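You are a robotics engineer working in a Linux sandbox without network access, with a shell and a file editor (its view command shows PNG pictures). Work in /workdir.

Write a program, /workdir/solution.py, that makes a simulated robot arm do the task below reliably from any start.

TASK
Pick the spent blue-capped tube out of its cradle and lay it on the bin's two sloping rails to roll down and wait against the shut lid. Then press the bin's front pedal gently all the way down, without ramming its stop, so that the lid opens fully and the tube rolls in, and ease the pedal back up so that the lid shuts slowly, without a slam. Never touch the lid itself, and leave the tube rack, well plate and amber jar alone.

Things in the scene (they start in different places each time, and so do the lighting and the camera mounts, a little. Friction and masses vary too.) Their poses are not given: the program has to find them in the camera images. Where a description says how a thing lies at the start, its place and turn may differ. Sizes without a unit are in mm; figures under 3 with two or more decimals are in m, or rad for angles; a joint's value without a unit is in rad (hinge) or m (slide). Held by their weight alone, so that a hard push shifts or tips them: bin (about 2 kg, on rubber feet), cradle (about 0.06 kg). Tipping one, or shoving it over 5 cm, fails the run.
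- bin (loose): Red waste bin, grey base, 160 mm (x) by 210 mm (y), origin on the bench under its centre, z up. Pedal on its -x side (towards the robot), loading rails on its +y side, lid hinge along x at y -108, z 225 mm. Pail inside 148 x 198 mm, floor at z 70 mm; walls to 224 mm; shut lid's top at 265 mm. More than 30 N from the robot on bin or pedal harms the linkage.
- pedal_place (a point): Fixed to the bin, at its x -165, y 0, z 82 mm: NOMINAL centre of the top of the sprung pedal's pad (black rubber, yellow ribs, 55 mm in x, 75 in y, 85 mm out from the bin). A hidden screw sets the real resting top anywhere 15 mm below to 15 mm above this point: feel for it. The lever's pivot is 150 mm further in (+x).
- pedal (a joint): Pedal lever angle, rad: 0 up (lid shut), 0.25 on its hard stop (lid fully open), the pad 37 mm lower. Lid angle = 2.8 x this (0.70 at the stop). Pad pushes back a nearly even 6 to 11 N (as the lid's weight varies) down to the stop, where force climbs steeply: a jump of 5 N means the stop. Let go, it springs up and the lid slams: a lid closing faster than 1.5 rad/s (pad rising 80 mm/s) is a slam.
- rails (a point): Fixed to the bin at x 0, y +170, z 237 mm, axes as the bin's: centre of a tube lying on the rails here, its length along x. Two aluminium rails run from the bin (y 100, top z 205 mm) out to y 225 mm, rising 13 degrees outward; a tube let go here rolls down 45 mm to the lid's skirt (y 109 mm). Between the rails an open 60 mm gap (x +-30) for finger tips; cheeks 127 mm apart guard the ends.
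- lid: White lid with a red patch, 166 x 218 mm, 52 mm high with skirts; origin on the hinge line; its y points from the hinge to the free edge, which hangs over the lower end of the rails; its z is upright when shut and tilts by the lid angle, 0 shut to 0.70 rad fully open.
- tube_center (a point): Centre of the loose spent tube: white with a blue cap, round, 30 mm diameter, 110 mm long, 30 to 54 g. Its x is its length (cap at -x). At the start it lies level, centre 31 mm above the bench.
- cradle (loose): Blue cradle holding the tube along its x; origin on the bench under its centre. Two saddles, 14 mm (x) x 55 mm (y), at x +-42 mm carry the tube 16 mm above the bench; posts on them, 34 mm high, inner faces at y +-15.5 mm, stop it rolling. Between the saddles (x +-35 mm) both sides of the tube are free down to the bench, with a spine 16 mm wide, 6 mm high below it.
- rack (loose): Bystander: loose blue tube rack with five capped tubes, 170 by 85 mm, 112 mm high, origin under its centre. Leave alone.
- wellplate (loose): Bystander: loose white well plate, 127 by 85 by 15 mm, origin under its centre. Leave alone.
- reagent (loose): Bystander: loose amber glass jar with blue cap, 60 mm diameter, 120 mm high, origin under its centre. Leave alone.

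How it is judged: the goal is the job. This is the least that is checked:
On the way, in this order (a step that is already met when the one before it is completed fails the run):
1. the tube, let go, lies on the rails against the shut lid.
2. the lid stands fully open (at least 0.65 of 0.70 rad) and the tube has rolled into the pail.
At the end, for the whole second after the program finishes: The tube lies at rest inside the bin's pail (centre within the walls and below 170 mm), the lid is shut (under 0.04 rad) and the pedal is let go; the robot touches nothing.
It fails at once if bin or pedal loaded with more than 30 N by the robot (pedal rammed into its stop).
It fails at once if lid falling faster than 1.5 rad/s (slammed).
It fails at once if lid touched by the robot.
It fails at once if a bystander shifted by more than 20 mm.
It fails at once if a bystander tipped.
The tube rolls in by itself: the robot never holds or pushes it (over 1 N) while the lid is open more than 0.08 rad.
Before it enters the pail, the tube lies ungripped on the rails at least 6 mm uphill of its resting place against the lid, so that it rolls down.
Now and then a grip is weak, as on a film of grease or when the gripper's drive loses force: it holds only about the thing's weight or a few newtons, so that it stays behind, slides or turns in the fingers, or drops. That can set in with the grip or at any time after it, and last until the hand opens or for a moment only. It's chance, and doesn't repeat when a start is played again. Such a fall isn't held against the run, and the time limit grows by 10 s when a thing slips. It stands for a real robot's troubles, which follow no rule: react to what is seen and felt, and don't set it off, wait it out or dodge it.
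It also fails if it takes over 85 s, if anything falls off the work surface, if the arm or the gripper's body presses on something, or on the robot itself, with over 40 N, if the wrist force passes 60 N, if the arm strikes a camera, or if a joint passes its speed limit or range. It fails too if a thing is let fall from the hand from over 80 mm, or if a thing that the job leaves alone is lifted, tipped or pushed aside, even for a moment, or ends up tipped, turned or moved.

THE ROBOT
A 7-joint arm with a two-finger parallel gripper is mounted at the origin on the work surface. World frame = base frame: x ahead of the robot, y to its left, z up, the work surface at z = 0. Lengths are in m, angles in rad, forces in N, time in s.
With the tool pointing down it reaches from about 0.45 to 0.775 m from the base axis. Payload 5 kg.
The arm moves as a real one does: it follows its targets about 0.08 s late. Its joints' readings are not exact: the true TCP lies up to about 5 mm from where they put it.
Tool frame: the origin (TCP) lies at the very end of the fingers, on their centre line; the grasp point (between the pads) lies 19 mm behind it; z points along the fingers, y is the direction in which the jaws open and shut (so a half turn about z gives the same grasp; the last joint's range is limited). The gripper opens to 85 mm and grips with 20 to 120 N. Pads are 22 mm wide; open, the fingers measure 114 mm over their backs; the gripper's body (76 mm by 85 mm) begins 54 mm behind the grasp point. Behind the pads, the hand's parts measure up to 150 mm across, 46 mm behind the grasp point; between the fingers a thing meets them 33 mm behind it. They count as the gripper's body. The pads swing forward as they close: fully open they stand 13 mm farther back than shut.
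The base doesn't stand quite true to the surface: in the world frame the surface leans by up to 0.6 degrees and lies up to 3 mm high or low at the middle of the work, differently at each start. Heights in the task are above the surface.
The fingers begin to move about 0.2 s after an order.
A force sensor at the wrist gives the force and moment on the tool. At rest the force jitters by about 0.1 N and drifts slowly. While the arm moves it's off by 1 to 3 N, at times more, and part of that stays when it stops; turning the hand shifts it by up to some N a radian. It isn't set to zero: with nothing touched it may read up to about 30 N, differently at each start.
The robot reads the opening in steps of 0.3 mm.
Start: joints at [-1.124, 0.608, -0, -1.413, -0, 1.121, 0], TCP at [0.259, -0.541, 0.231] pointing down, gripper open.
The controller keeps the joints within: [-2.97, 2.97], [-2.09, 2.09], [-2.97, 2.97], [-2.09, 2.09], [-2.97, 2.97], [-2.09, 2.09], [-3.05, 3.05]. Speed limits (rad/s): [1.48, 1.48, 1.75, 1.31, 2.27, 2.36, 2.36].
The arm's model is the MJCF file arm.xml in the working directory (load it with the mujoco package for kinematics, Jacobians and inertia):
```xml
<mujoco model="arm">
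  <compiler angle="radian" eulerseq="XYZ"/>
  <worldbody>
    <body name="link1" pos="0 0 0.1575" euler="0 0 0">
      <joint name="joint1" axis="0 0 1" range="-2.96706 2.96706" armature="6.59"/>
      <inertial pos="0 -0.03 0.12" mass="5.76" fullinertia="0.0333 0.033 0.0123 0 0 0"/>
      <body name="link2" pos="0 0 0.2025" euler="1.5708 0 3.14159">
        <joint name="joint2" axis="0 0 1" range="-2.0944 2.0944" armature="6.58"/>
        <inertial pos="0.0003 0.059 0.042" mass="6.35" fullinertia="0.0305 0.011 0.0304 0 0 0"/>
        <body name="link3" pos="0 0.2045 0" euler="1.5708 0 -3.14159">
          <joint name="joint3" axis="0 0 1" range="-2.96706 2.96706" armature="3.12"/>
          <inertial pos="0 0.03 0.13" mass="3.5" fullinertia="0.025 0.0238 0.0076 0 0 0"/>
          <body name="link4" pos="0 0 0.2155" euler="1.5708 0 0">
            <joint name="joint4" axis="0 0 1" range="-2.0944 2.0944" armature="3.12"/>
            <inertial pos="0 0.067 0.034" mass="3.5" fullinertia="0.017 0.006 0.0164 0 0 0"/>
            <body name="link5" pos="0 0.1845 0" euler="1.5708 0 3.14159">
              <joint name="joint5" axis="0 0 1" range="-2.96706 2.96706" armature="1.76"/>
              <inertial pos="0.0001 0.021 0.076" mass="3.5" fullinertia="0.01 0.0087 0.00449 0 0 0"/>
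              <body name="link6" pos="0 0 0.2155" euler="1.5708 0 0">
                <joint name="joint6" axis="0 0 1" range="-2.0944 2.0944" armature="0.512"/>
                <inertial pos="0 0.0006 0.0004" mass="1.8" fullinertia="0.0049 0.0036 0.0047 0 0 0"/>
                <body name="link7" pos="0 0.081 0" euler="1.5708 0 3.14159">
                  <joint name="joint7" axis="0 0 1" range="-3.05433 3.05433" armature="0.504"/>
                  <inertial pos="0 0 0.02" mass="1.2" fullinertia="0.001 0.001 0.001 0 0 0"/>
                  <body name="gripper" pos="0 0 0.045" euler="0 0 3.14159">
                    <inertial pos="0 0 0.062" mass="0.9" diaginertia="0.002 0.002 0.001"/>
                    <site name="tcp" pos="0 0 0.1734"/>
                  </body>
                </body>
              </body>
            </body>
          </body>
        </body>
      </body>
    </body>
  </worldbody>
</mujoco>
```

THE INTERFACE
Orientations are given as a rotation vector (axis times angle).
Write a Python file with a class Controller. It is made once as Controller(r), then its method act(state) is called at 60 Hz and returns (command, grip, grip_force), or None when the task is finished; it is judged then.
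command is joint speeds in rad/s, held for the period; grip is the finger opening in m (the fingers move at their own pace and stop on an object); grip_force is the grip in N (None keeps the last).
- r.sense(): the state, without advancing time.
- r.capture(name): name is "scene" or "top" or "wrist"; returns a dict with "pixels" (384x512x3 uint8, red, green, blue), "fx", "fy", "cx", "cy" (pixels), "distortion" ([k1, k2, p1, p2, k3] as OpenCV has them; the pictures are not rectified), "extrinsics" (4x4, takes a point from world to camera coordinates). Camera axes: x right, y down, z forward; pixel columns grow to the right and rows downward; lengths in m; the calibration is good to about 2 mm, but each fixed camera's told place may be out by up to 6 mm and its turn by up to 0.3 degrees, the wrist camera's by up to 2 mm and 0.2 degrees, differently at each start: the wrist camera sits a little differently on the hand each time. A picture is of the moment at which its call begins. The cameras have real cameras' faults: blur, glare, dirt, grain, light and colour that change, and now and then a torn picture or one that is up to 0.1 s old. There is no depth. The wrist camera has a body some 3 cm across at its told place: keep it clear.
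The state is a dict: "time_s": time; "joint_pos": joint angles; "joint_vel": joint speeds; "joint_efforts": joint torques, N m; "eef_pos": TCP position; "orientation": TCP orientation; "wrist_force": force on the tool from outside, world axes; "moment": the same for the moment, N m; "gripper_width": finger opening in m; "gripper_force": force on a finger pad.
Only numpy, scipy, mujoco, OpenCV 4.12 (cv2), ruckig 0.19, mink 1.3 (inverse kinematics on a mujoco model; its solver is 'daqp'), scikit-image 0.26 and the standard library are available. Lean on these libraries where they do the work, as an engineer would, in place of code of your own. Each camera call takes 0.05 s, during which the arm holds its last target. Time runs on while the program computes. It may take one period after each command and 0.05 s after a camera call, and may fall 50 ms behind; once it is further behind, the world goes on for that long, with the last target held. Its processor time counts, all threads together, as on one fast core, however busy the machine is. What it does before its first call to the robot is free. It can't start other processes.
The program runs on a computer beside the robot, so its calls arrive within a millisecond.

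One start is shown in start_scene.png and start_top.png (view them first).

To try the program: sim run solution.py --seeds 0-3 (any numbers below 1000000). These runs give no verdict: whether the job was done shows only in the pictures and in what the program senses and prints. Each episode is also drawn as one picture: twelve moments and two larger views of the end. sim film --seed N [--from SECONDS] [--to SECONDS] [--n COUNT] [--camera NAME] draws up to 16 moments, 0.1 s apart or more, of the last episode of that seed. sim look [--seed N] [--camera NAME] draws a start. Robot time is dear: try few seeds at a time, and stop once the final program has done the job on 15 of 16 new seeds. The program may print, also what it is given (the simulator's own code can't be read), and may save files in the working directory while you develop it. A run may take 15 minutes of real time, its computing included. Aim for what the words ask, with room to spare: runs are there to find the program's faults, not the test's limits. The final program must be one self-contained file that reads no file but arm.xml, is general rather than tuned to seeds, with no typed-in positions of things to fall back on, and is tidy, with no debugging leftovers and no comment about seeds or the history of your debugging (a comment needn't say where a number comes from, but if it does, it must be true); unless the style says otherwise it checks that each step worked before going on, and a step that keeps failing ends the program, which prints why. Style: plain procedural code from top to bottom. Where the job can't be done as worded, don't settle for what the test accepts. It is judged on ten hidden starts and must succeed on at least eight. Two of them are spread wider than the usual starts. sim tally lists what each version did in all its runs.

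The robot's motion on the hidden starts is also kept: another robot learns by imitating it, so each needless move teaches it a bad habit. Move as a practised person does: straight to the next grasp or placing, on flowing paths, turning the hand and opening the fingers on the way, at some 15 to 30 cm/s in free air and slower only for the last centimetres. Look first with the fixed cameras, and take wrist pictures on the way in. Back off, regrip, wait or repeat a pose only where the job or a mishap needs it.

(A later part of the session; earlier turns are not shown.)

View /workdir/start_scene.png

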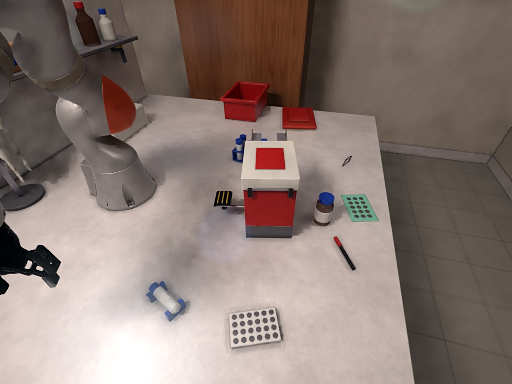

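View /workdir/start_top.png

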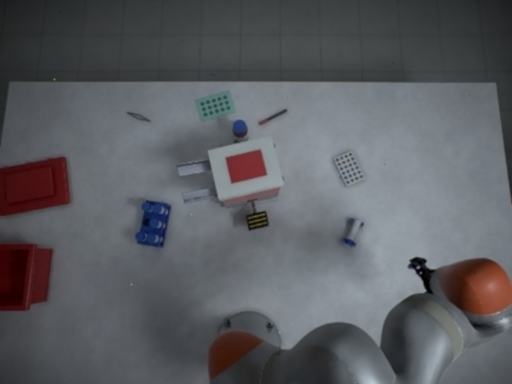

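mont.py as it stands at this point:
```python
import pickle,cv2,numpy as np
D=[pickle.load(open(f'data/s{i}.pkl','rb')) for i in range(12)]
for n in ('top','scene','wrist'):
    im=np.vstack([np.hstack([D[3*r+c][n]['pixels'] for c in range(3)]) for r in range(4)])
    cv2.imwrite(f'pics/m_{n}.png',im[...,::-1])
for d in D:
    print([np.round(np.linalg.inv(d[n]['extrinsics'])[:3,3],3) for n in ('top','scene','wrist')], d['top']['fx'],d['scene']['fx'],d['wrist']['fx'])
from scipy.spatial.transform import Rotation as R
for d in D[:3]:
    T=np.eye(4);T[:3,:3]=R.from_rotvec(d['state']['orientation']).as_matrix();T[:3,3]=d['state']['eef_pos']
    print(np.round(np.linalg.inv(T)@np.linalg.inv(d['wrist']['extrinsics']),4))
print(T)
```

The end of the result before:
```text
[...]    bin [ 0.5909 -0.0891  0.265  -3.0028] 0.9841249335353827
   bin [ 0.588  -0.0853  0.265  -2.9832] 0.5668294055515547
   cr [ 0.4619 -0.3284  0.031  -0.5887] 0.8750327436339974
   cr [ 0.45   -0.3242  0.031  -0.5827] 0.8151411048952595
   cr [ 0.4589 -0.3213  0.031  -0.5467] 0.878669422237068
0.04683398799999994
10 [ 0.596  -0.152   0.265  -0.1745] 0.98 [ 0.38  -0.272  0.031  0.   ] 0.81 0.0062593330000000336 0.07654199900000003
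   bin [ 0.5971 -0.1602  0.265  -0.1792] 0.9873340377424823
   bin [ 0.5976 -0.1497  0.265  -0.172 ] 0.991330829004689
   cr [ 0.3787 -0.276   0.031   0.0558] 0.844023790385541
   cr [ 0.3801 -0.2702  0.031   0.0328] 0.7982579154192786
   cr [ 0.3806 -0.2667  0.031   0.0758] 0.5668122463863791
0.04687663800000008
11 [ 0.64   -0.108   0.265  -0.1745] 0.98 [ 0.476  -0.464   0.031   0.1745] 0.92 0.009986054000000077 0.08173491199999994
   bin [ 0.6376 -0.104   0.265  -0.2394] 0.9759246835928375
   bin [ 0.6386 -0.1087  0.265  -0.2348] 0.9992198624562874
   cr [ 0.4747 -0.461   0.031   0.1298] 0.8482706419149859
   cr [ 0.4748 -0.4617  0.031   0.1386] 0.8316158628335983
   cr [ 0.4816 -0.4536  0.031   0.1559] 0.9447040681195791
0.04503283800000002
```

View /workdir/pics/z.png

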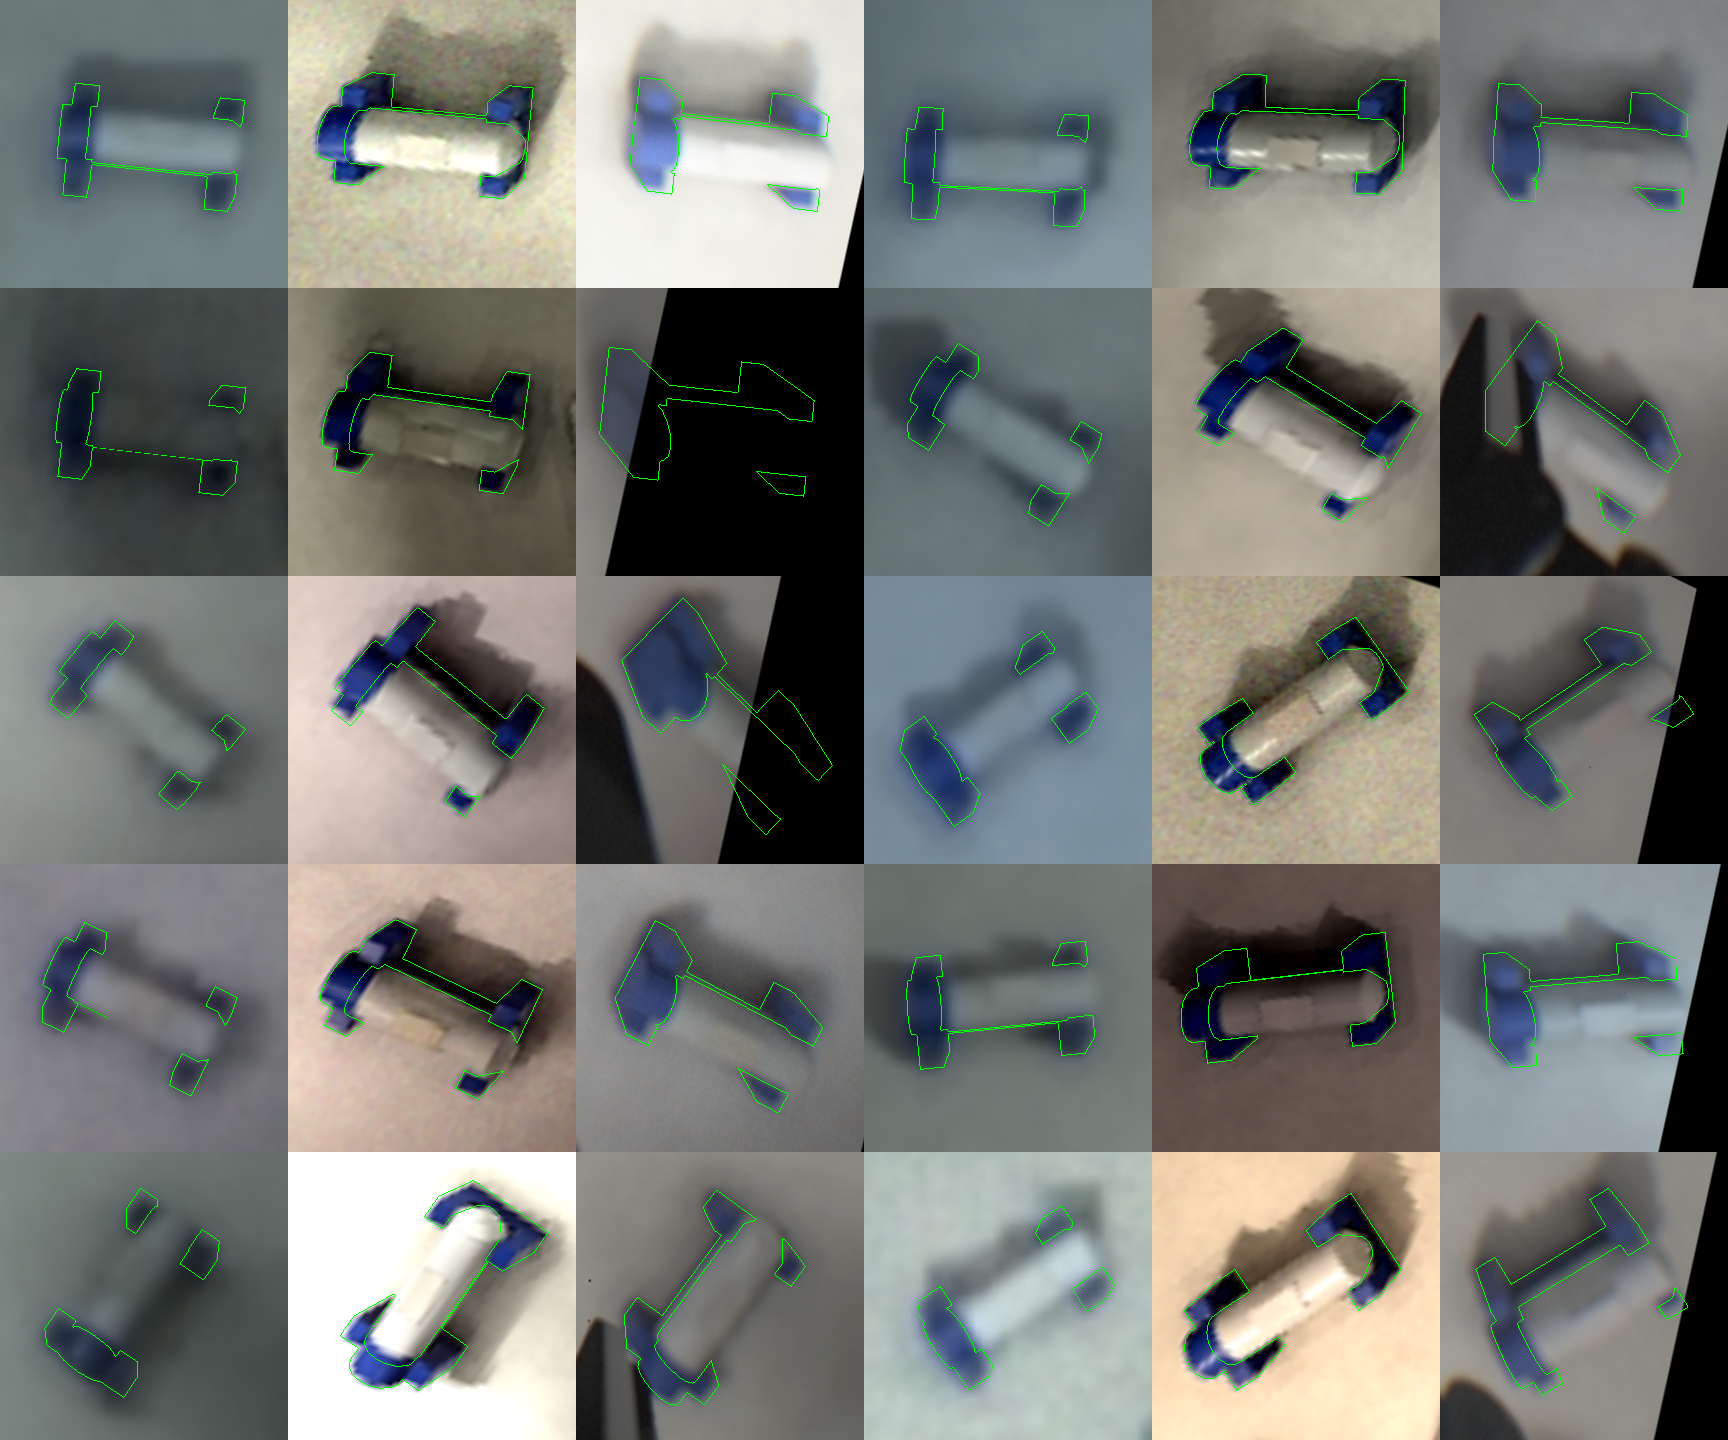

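```bash
cd /workdir; cat > solution.py <<'E'
import itertools
from types import SimpleNamespace

import cv2
import mink
import mujoco
import numpy as np
import ruckig
from scipy.interpolate import BSpline
from scipy.spatial.transform import Rotation

cv2.setNumThreads(1)

DT = 1 / 60
LAG = 0.08
FREE_SPEED = 0.28
JOINT_SPEEDS = 0.8 * np.array([1.48, 1.48, 1.75, 1.31, 2.27, 2.36, 2.36])
POSE_SCALE = np.array([1, 1, 1, 0.17, 0.3, 0.3])
SHOULDER = np.array([0, 0, 0.36])
WRIST_BEHIND = 0.2994
WRIST_REACH = (0.422, 0.80)
DOWN = np.diag([1.0, -1.0, -1.0])

GRIP_FORCE = 40.0
GRIP_DEPTH = 0.016
OPEN_WIDTH = 0.058
RELEASE_WIDTH = 0.046

LID_TOP = 0.265
PATCH_HALF = (0.045, 0.060)
LAY_POINT = np.array([0.0, 0.175, 0.2382])
PRESS_POINT = np.array([-0.171, 0.0, 0.082])
TUBE_RADIUS, TUBE_HALF, CAP_LENGTH = 0.015, 0.055, 0.019
CRADLED_HEIGHT = 0.031

SHUT_BIN = [((-0.083, -0.115, 0), (0.083, 0.109, LID_TOP)), ((-0.068, 0.1, 0.19), (0.068, 0.225, 0.255))]
PEDAL = [((-0.193, -0.038, 0), (-0.08, 0.038, 0.097))]
OPEN_LID = [((-0.083, -0.135, 0.2), (0.083, -0.06, 0.32)), ((-0.083, -0.06, 0.2), (0.083, 0.06, 0.40))]


class GiveUp(Exception):
    pass

# ---------------------------------------------------------------- geometry

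def turn(yaw, pitch=0.0):
    cy, sy, cp, sp = np.cos(yaw), np.sin(yaw), np.cos(pitch), np.sin(pitch)
    return np.array([[cy * cp, -sy, cy * sp], [sy * cp, cy, sy * sp], [-sp, 0.0, cp]])

def placed(pose, points):
    return np.asarray(points) @ turn(*pose[3:]).T + pose[:3]

def local(pose, points):
    return (np.asarray(points) - pose[:3]) @ turn(*pose[3:])

def wrap(angle, period=2 * np.pi):
    return (angle + period / 2) % period - period / 2

def box(xs, ys, zs):
    return np.array(list(itertools.product(xs, ys, zs)), float)

def rod(x0, x1, radius):
    a = np.linspace(0, 2 * np.pi, 16, endpoint=False)
    return np.array([[x, radius * np.cos(t), radius * np.sin(t)] for x in (x0, x1) for t in a])

def hand_axes(pose):
    return Rotation.from_euler("ZXY", pose[..., 3:]).as_matrix() @ DOWN

def backed(pose, distance):
    result = np.array(pose, float)
    result[..., :3] -= distance * hand_axes(result)[..., 2]
    return result

def raised(pose, height):
    return pose + [0, 0, height, 0, 0, 0]

# ---------------------------------------------------------------- seeing

def look(r, camera):
    shot = r.capture(camera)
    return prepare(shot, r.sense() if camera == "wrist" else None)

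def prepare(shot, state=None):
    rgb = shot["pixels"].astype(np.float32)
    sample = rgb[::8, ::8].reshape(-1, 3)
    grey = sample.sum(1)
    white = np.median(sample[grey >= np.median(grey)], axis=0) + 1.0
    red, green, blue = cv2.split(rgb / white)
    E = shot["extrinsics"]
    view = SimpleNamespace(
        K=np.array([[shot["fx"], 0, shot["cx"]], [0, shot["fy"], shot["cy"]], [0, 0, 1.0]]),
        distortion=np.asarray(shot["distortion"], float), E=E, eye=-E[:3, :3].T @ E[:3, 3],
        red=np.clip((red - green) / (red + 0.1), -0.1, 1), blue=np.clip((blue - red) / (blue + 0.1), -0.1, 1),
        grey=(red + green + blue) / 3, clear=np.ones(red.shape, np.float32))
    return view

def hide(view, tool, solids):
    for points in solids:
        seen = (points @ tool[0].T + tool[1]) @ view.E[:3, :3].T + view.E[:3, 3]
        pixels = (seen[:, :2] / seen[:, 2:]) * np.diag(view.K)[:2] + view.K[:2, 2]
        cv2.fillConvexPoly(view.clear, cv2.convexHull(np.rint(pixels).astype(np.int32)), 0.0)

def look_past_hand(r, arm, holding=False):
    state = r.sense()
    view = prepare(r.capture("wrist"))
    view.tool = (Rotation.from_rotvec(state["orientation"]).as_matrix(), state["eef_pos"])
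    inner = state["gripper_width"] / 2 - 0.003
    solids = [box((-0.02, 0.02), (-0.08, 0.08), (-0.09, -0.062))]
    for side in (-1, 1):
        solids.append(box((-0.014, 0.014), (side * inner, side * (inner + 0.02)), (-0.06, 0.002)))
        solids.append(box((-0.022, 0.022), (side * (inner - 0.004), side * 0.075), (-0.08, -0.042)))
    if holding:
        solids.append(rod(-0.065, 0.065, TUBE_RADIUS + 0.004) - [0, 0, GRIP_DEPTH])
    hide(view, view.tool, solids)
    return view

def flatten(view, image, corner, step, size):
    H = view.E[:3] @ np.array([[step, 0, corner[0]], [0, step, corner[1]], [0, 0, corner[2]], [0, 0, 1]])
    maps = cv2.initUndistortRectifyMap(view.K, view.distortion, np.linalg.inv(H), np.eye(3), size, cv2.CV_32FC1)
    return cv2.remap(image, *maps, cv2.INTER_LINEAR)

def patch_parts(eye):
    return [(box((-PATCH_HALF[0], PATCH_HALF[0]), (-PATCH_HALF[1], PATCH_HALF[1]), (0,)), 1)]

TUBE_BODY = np.vstack([rod(-TUBE_HALF + CAP_LENGTH, TUBE_HALF - 0.012, TUBE_RADIUS), rod(TUBE_HALF - 0.004, TUBE_HALF, 0.007)])
TUBE_CAP = rod(-TUBE_HALF, -TUBE_HALF + CAP_LENGTH, TUBE_RADIUS)
SADDLES = [box((x - 0.007, x + 0.007), (-0.0275, 0.0275), (-0.031, -0.015)) for x in (-0.042, 0.042)] + [box((-0.035, 0.035), (-0.008, 0.008), (-0.031, -0.025))]
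POSTS = {s: [box((x - 0.007, x + 0.007), (s * 0.0155, s * 0.0275), (-0.015, 0.003)) for x in (-0.042, 0.042)] for s in (-1, 1)}

def tube_parts(eye):
    parts = [(TUBE_BODY, 0), (TUBE_CAP, 1)]
    return parts if eye[0] < -TUBE_HALF + CAP_LENGTH else parts[::-1]

def cradle_parts(eye):
    near = 1 if eye[1] > 0 else -1
    return [(p, 1) for p in SADDLES + POSTS[-near]] + tube_parts(eye) + [(p, 1) for p in POSTS[near]]

PATCH = SimpleNamespace(colour="red", parts=patch_parts, half=(0.07, 0.09))
CRADLE = SimpleNamespace(colour="blue", parts=cradle_parts, half=(0.07, 0.045))

def draw(parts, pose, eye, corner, step, cells, fine=4):
    canvas = np.zeros((cells * fine, cells * fine), np.uint8)
    R = turn(*pose[3:])
    for points, value in parts(R.T @ (eye - pose[:3])):
        ray = points @ R.T + (pose[:3] - eye)
        flat = eye[:2] + ray[:, :2] * ((corner[2] - eye[2]) / ray[:, 2:])
        pixel = ((flat - corner[:2]) / step + 0.5) * fine - 0.5
        cv2.fillConvexPoly(canvas, cv2.convexHull(np.rint(pixel * 16).astype(np.int32)), 255 * value, cv2.LINE_8, 4)
    return cv2.resize(canvas, (cells, cells), interpolation=cv2.INTER_AREA).astype(np.float32) / 255

def search(views, thing, height):
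    step, corner, size = 0.004, np.array([0.1, -0.8, height]), (220, 380)
    flat = sum(flatten(v, getattr(v, thing.colour), corner, step, size) for v in views)
    flat = cv2.GaussianBlur(flat, (0, 0), 1.0)
    flat[::2, ::2] += 0.1
    cells = 2 * round(max(thing.half) / step) + 1
    best = (-1.0, None)
    for yaw in np.radians(np.arange(-180, 180, 10)):
        template = draw(thing.parts, np.array([0, 0, 0, yaw]), np.array([0, 0, 9.0]), -(cells // 2) * np.array([step, step, 0]), step, cells)
        scores = cv2.matchTemplate(flat, cv2.GaussianBlur(template, (0, 0), 1.0), cv2.TM_CCOEFF_NORMED)
        _, score, _, at = cv2.minMaxLoc(scores)
        if score > best[0]:
            best = (score, np.array([*(corner[:2] + (np.array(at) + cells // 2) * step), height, yaw]))
    return best[1]

def fit(view, thing, guess, free=(0, 1, 3)):
    cells, half = 72, thing.half
    step = 2 * np.hypot(*half) / cells
    corner = guess[:3] - (cells - 1) / 2 * np.array([step, step, 0])
    seen = flatten(view, getattr(view, thing.colour), corner, step, (cells, cells))
    clear = flatten(view, view.clear, corner, step, (cells, cells))
    window = lambda eye: [(box((-half[0], half[0]), (-half[1], half[1]), (0,)), 1)]
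    render = lambda at: draw(thing.parts, at, view.eye, corner, step, cells)
    nudges = np.array([0.001, 0.001, 0.003, 0.015, 0.05])
    pose = guess.copy()
    for blur in (3.0, 3.0, 2.0, 1.5, 1.0, 1.0, 1.0):
        weight = (clear > 0.99) * draw(window, pose, view.eye, corner, step, cells, 1)
        used = weight > 0
        if used.sum() < 300:
            return guess, 0.0
        smooth = lambda image: cv2.GaussianBlur(image * weight, (0, 0), blur)[used]
        columns = [smooth(render(pose)), smooth(np.ones_like(seen))]
        for k in free:
            d = np.eye(len(pose))[k] * nudges[k]
            columns.append(smooth(render(pose + d) - render(pose - d)) / 2)
        target = smooth(seen)
        gain, _, *moves = np.linalg.lstsq(np.array(columns).T, target, rcond=None)[0]
        if gain < 0.03:
            return guess, 0.0
        pose[list(free)] += np.clip(np.array(moves) / gain, -8, 8) * nudges[list(free)]
    return pose, np.corrcoef(columns[0], target)[0, 1]

def survey(r):
    for _ in range(4):
        views = [prepare(r.capture(name)) for name in ("top", "scene")]
        found = []
        for thing, height, least in ((PATCH, LID_TOP, 0.9), (CRADLE, CRADLED_HEIGHT, 0.68)):
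            guess = search(views, thing, height)
            good = [pose for pose, match in (fit(view, thing, guess) for view in views) if match > least]
            if good:
                found.append(np.mean(good, axis=0))
        if len(found) == 2:
            patch, tube = found
            return np.array([*patch[:2], 0.0, wrap(patch[3], np.pi)]), tube
    raise GiveUp("the fixed cameras do not show the bin and the cradle")

# ---------------------------------------------------------------- planning

def clearance(arm, poses, bin_pose, boxes, balls=None):
    balls = arm.balls if balls is None else balls
    centres = poses[:, None, :3] + np.einsum("nij,kj->nki", hand_axes(poses), balls[:, :3])
    points = local(bin_pose, centres)[:, :, None]
    low, high = np.array(boxes).transpose(1, 0, 2)
    outside = np.maximum(low - points, points - high)
    gaps = np.linalg.norm(np.maximum(outside, 0), axis=-1) + np.minimum(outside.max(-1), 0)
    return (gaps.min(-1) - balls[:, 3]).min(-1)

def overreach(poses):
    span = np.linalg.norm(backed(poses, WRIST_BEHIND)[..., :3] - SHOULDER, axis=-1)
    return np.maximum(0, np.maximum(WRIST_REACH[0] - span, span - WRIST_REACH[1]))

def stances(point, yaws, rolls, pitches):
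    bearing = np.arctan2(point[1], point[0])
    yaws = [bearing + wrap(yaw - bearing) for yaw in yaws]
    return np.array([[*point, yaw, roll, pitch] for yaw in yaws if abs(yaw - bearing) < 2.7 for roll in np.radians(rolls) for pitch in np.radians(pitches)])

def lay_pose(bin_pose, pitch):
    return backed(np.array([*placed(bin_pose, LAY_POINT), bin_pose[3], 0.0, pitch]), -GRIP_DEPTH)

def plan_grasp(arm, tube, bin_pose):
    pitches = range(-24, 25, 4)
    poses = backed(stances(tube[:3], (tube[3], tube[3] + np.pi), (-8, -4, 0, 4, 8), pitches), -GRIP_DEPTH)
    gap = np.min([clearance(arm, backed(poses, d), bin_pose, SHUT_BIN + PEDAL) for d in (0, 0.05, 0.1)], axis=0)
    above_rails = np.tile(raised(lay_pose(bin_pose, 0.0), 0.07), (len(poses), 1))
    above_rails[:, 5] = poses[:, 5]
    cost = (0.15 * np.abs(poses[:, 3] - arm.pose[3]) + 0.15 * np.abs(poses[:, 3] - bin_pose[3]) + 2 * np.abs(poses[:, 4]) + np.abs(poses[:, 5])
            + 60 * np.maximum(0, 0.03 - gap) + 200 * (overreach(poses) + overreach(above_rails)))
    return poses[np.argmin(cost)]

def plan_press(arm, bin_pose):
    poses = stances(placed(bin_pose, PRESS_POINT), bin_pose[3] + np.radians(np.arange(-90, 91, 30)), range(-33, 34, 3), range(-33, 34, 3))
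    lean = np.arccos(-hand_axes(poses)[:, 2, 2])
    poses, lean = poses[lean < 0.6], lean[lean < 0.6]
    lowest = raised(poses, -0.055)
    gap = np.minimum(clearance(arm, poses, bin_pose, SHUT_BIN + OPEN_LID), clearance(arm, lowest, bin_pose, SHUT_BIN + OPEN_LID))
    cost = (0.1 * np.abs(poses[:, 3] - arm.pose[3]) + lean + 60 * np.maximum(0, 0.025 - gap)
            + 200 * np.maximum(overreach(poses), overreach(lowest)))
    return poses[np.argmin(cost)]

def curve(points, count=300):
    points = np.array(points)
    degree = min(2, len(points) - 1)
    knots = np.r_[[0] * degree, np.linspace(0, 1, len(points) - degree + 1), [1] * degree]
    poses = BSpline(knots, points, degree)(np.linspace(0, 1, count))
    return poses, np.r_[0, np.cumsum(np.linalg.norm(np.diff(poses, axis=0) * POSE_SCALE, axis=1))]

def route(arm, leave, arrive, bin_pose, boxes):
    """leave / arrive: control poses at either end; the middle is the shortest arch that clears the bin"""
    a, b = leave[-1], arrive[0]
    best = (np.inf, None)
    for height, first, second in [(0, 0.35, 0.65), *itertools.product((0.2, 0.305, 0.34, 0.38), (0, 0.12, 0.25, 0.4), (0.6, 0.8, 1))]:
        middle = [a + share * (b - a) for share in (first, second)]
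        for pose in middle:
            pose[2] = max(pose[2], height)
        poses, lengths = curve([*leave, *middle, *arrive], 50)
        from_ends = np.minimum(lengths, lengths[-1] - lengths)
        wanted = np.minimum(0.03, 0.5 * from_ends - 0.01)
        cost = lengths[-1] + 30 * np.max(np.maximum(0, wanted - clearance(arm, poses, bin_pose, boxes)))
        if cost < best[0]:
            best = (cost, [*leave, *middle, *arrive])
    return best[1]

def lead(pose, length):
    return [pose, backed(pose, 0.5 * length), backed(pose, 1.5 * length)]

# ---------------------------------------------------------------- moving

def make_arm():
    model = mujoco.MjModel.from_xml_path("arm.xml")
    model.jnt_range[:] += [0.02, -0.02]
    arm = SimpleNamespace(model=model, config=mink.Configuration(model), grip=0.085, state=None)
    arm.reach = mink.FrameTask("tcp", "site", position_cost=1.0, orientation_cost=0.3)
    arm.elbow = mink.PostureTask(model, cost=[0, 0, 0.02, 0, 0, 0, 0])
    arm.elbow.set_target(np.zeros(7))
    arm.limits = [mink.ConfigurationLimit(model), mink.VelocityLimit(model, {f"joint{k + 1}": v for k, v in enumerate(JOINT_SPEEDS)})]
    arm.timer, arm.now, arm.next = ruckig.Ruckig(5, DT), ruckig.InputParameter(5), ruckig.OutputParameter(5)
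    arm.now.synchronization = ruckig.Synchronization.No
    arm.now.max_acceleration = [0.7, 0.4, 0.4, 0.4, 2.0]
    arm.now.max_jerk = [5.0, 4.0, 4.0, 4.0, 20.0]
    return arm

def wake(r, arm):
    state = arm.state = r.sense()
    arm.config.update(state["joint_pos"])
    axes = Rotation.from_rotvec(state["orientation"]).as_matrix()
    arm.pose = np.r_[state["eef_pos"], Rotation.from_matrix(axes @ DOWN).as_euler("ZXY")]
    camera = (np.linalg.inv(r.capture("wrist")["extrinsics"])[:3, 3] - state["eef_pos"]) @ axes
    arm.balls = np.array([
        *[(0, y * side, z, radius) for side in (-1, 1) for y, z, radius in ((0.025, -0.012, 0.014), (0.04, -0.04, 0.016), (0.055, -0.07, 0.02))],
        (0, 0, -0.10, 0.05), (0, 0, -0.15, 0.05), (0, 0, -0.218, 0.06), (0, 0, -WRIST_BEHIND, 0.095), (*camera, 0.025)])
    follow(arm, [arm.pose, arm.pose])

def follow(arm, points, speed=FREE_SPEED, slow=()):
    """slow: (distance from the end, speed) pairs"""
    arm.path, arm.lengths = curve(points)
    arm.speed, arm.slow, arm.left = speed, slow, arm.lengths[-1]
    arm.now.current_position = arm.now.current_velocity = arm.now.current_acceleration = [0.0] * 5
    arm.now.target_position = [arm.left, 0, 0, 0, 0]

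def aim(arm, goal):
    arm.now.target_position = [arm.lengths[-1], *(goal - arm.path[-1])[:4]]

def halt(arm, back=0.0):
    heading = np.array([np.interp(arm.now.current_position[0] - back, arm.lengths, column) for column in arm.path.T])
    heading[:4] += arm.now.current_position[1:]
    arm.pose = heading
    follow(arm, [heading, heading])

def step(arm):
    speed = min([arm.speed] + [np.sqrt(v * v + 0.8 * max(0, arm.left - zone - 0.1 * arm.now.current_velocity[0])) for zone, v in arm.slow])
    arm.now.max_velocity = [speed, 0.08, 0.08, 0.08, 0.6]
    arm.moving = arm.timer.update(arm.now, arm.next) == ruckig.Result.Working
    arm.next.pass_to_input(arm.now)
    done, *shift = arm.now.current_position
    arm.left = arm.lengths[-1] - done
    arm.pose = np.array([np.interp(done, arm.lengths, column) for column in arm.path.T])
    arm.pose[:4] += shift
    arm.reach.set_target(mink.SE3.from_rotation_and_translation(mink.SO3.from_matrix(hand_axes(arm.pose)), arm.pose[:3]))
    speeds = mink.solve_ik(arm.config, [arm.reach, arm.elbow], DT, "daqp", damping=1e-6, limits=arm.limits)
    arm.config.integrate_inplace(speeds, DT)
    return speeds

def until(condition):
    while not condition():
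        yield

def finish(arm):
    yield
    yield from until(lambda: not arm.moving)

def pause(seconds):
    for _ in range(round(seconds / DT)):
        yield

def lift_force(arm):
    return arm.state["wrist_force"][2]

def steady_force(arm, ticks=6):
    readings = []
    for _ in range(ticks):
        readings.append(lift_force(arm))
        yield
    return np.mean(readings)

# ---------------------------------------------------------------- the job

def pick(r, arm, tube, bin_pose):
    grasp = plan_grasp(arm, tube, bin_pose)
    print("grasp", grasp)
    follow(arm, route(arm, [arm.pose], lead(grasp, 0.09)[::-1], bin_pose, SHUT_BIN + PEDAL), slow=[(0.12, 0.14), (0.025, 0.07)])
    arm.grip = OPEN_WIDTH
    sightings = []
    for distance in (0.125, 0.095, 0.065):
        yield from until(lambda: arm.left < distance)
        pose, match = fit(look_past_hand(r, arm), CRADLE, tube, free=(0, 1, 2, 3))
        print("cradle", pose - tube, match)
        if match > 0.8:
            sightings.append(pose)
            error = np.median(sightings, axis=0) - tube
            error[2] = np.clip(error[2], -0.004, 0.006)
            aim(arm, grasp + np.r_[error, 0, 0])
        yield
    yield from finish(arm)
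    yield from pause(0.2)
    r.capture("wrist")
    arm.grip = 0.0
    yield from pause(1.0)
    r.capture("wrist")
    print("width", arm.state["gripper_width"])

def lay(r, arm, bin_pose):
    goal = lay_pose(bin_pose, arm.pose[5])
    arrive = [raised(goal, h) for h in (0.07, 0.02, -0.012)]
    follow(arm, route(arm, lead(arm.pose, 0.03), arrive, bin_pose, SHUT_BIN), slow=[(0.24, 0.18), (0.021, 0.008)])
    patch = bin_pose + [0, 0, LID_TOP, 0]
    sightings = []
    for y in (-0.03, 0.02, 0.07):
        yield from until(lambda: local(bin_pose, arm.pose[:3])[1] > y)
        pose, match = fit(look_past_hand(r, arm, True), PATCH, patch, free=(0, 1, 2, 3))
        print("patch", pose - patch, match)
        if match > 0.9:
            sightings.append(pose)
        yield
    if sightings:
        bin_pose[:] = np.median(sightings, axis=0) - [0, 0, LID_TOP, 0]
        bin_pose[2] = np.clip(bin_pose[2], -0.008, 0.008)
    goal = lay_pose(bin_pose, arm.pose[5])
    aim(arm, raised(goal, -0.012))
    yield from until(lambda: arm.left < 0.06)
    r.capture("wrist")
    yield from until(lambda: arm.left < 0.021)
    free = yield from steady_force(arm)
    yield from until(lambda: lift_force(arm) - free > 2.5 or not arm.moving)
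    print("touch", arm.state["eef_pos"] - goal[:3])
    halt(arm, 0.0008)
    yield from pause(0.3)
    r.capture("wrist")
    arm.grip = RELEASE_WIDTH
    yield from until(lambda: arm.state["gripper_width"] > RELEASE_WIDTH - 0.006)

def press(r, arm, bin_pose):
    pad = plan_press(arm, bin_pose)
    print("pad", pad)
    leave = [raised(arm.pose, h) for h in (0, 0.02, 0.07)]
    arrive = [raised(pad, h) for h in (0.16, 0.05, -0.075)]
    corner = np.r_[placed(bin_pose, (-0.17, 0.15, 0.30)), (arm.pose[3:] + pad[3:]) / 2]
    follow(arm, [*leave, corner, *arrive], slow=[(0.10, 0.025)])
    for x in (-0.03, -0.06, -0.09):
        yield from until(lambda: local(bin_pose, arm.pose[:3])[0] < x)
        r.capture("wrist")
        arm.grip = 0.0
    yield from until(lambda: arm.left < 0.11)
    r.capture("top")
    yield from until(lambda: arm.left < 0.098)
    free = yield from steady_force(arm)
    yield from until(lambda: lift_force(arm) - free > 3.5 or not arm.moving)
    top = arm.state["eef_pos"][2]
    print("pad top", top - pad[2])
    yield from until(lambda: top - arm.pose[2] > 0.02 or not arm.moving)
    level = yield from steady_force(arm)
    yield from until(lambda: top - arm.pose[2] > 0.031 or lift_force(arm) - level > 5 or not arm.moving)
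    arm.speed = 0.006
    yield from until(lambda: lift_force(arm) - level > 5 or not arm.moving)
    print("stop", top - arm.state["eef_pos"][2], level - free)
    halt(arm, 0.0004)
    yield from pause(0.3)
    r.capture("top"); r.capture("scene")
    follow(arm, [arm.pose, raised(arm.pose, top - arm.pose[2] + 0.03)], speed=0.03)
    yield from finish(arm)
    r.capture("top"); r.capture("scene")

def job(r, arm):
    try:
        wake(r, arm)
        bin_pose, tube = survey(r)
        print(bin_pose, tube)
        yield from pick(r, arm, tube, bin_pose)
        yield from lay(r, arm, bin_pose)
        yield from press(r, arm, bin_pose)
    except GiveUp as reason:
        print("Stopped:", reason)

class Controller:
    def __init__(self, r):
        self.arm = make_arm()
        self.job = job(r, self.arm)

    def act(self, state):
        self.arm.state = state
        if next(self.job, "over") == "over":
            return None
        return step(self.arm), self.arm.grip, GRIP_FORCE
E
cat > wrap.txt <<'E'

import pickle as _p, hashlib as _h, time as _t
np.set_printoptions(precision=4, suppress=True, linewidth=200)
_Inner = Controller
class _R:
    def __init__(s, r): s.r = r; s.f = None
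    def sense(s): return s.r.sense()
    def capture(s, n):
        st = s.r.sense(); c = s.r.capture(n)
        if s.f is None:
            name = _h.md5(c['pixels'].tobytes()).hexdigest()[:6]; print('LOG', name)
            s.f = open(f'/workdir/data/l_{name}.pkl', 'wb')
        _p.dump(('cap', n, st, c), s.f); s.f.flush()
        return c
class Controller:
    def __init__(s, r):
        s.r = _R(r); s.c = _Inner(s.r)
    def act(s, st):
        t = _t.process_time()
        out = s.c.act(st)
        #HOOK
        _p.dump(('tick', st, s.c.arm.pose.copy(), s.c.arm.config.q.copy(), s.c.arm.grip, _t.process_time() - t), s.r.f); s.r.f.flush()
        return out
E
cat > go.sh <<'E'
#!/bin/bash
# usage: go.sh seeds [extra file appended]
cd /workdir; cat solution.py wrap.txt $2 > dbg.py
sim run dbg.py --seeds $1 --film | tee out.txt
awk '/^seed/{s=$2; sub(":","",s)} /LOG/{system("mv data/l_" $2 ".pkl data/r" s ".pkl")}' out.txt
E
chmod +x go.sh
cat > fake.py <<'E'
# kinematic dry run on saved start pictures
import sys,pickle,numpy as np,mujoco,time
import solution as S
from scipy.spatial.transform import Rotation as Ro
np.set_printoptions(precision=4, suppress=True, linewidth=200)
for i in map(int,sys.argv[1:]):
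    d=pickle.load(open(f'data/s{i}.pkl','rb'))
    class R:
        st=dict(d['state'])
        def sense(s): return s.st
        def capture(s,n): return d[n]
    r=R();c=S.Controller(r);n=0;vm=0;err=0
    while n<3000:
        o=c.act(r.st)
        if o is None: break
        n+=1;T=c.arm.config.get_transform_frame_to_world('tcp','site')
        r.st=dict(r.st,eef_pos=T.translation(),gripper_width=o[1]);vm=np.maximum(vm,abs(o[0])/S.JOINT_SPEEDS*.8);err=max(err,np.linalg.norm(T.translation()-c.arm.pose[:3]))
    print(i,n/60,vm,err)
E
python fake.py 0 9 10 | grep -v -e cradle -e patch
```

```text
[ 0.6412 -0.1078  0.     -0.2394] [ 0.4575 -0.4568  0.031   0.0955]
grasp [ 0.4575 -0.4568  0.015   0.0955  0.      0.    ]
width 0.0
touch [ 0.     0.    -0.012]
pad [ 0.475  -0.0672  0.082   0.2842 -0.1047 -0.1047]
pad top -0.07499999999703515
stop 2.965100387442021e-12 0.0
0 19.116666666666667 [0.3301 0.5016 0.0002 0.7975 0.0537 0.3157 0.3747] 4.542719076880838e-05
[ 0.5909 -0.0891  0.      0.1388] [ 0.4555 -0.326   0.031  -0.5837]
grasp [ 0.4555 -0.326   0.015  -0.5837  0.      0.    ]
width 0.0
touch [ 0.     0.    -0.012]
pad [ 0.4215 -0.1127  0.082  -0.9084  0.1571  0.0524]
pad top -0.07499999995547933
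stop 4.452044288782986e-11 0.0
9 18.783333333333335 [0.4301 0.3909 0.0002 0.5265 0.085  0.2757 0.2309] 2.3496422247355428e-05
[ 0.5974 -0.155   0.     -0.1761] [ 0.3789 -0.2731  0.031   0.05  ]
grasp [ 0.38   -0.273   0.015   0.05    0.     -0.0698]
width 0.0
touch [ 0.     0.    -0.012]
pad [ 0.429  -0.125   0.082   0.8711  0.     -0.2094]
pad top -0.07499999996681746
stop 3.318248453787476e-11 0.0
10 18.8 [0.4604 0.454  0.0003 0.6426 0.156  0.2529 0.7414] 4.8022591089554055e-05
```

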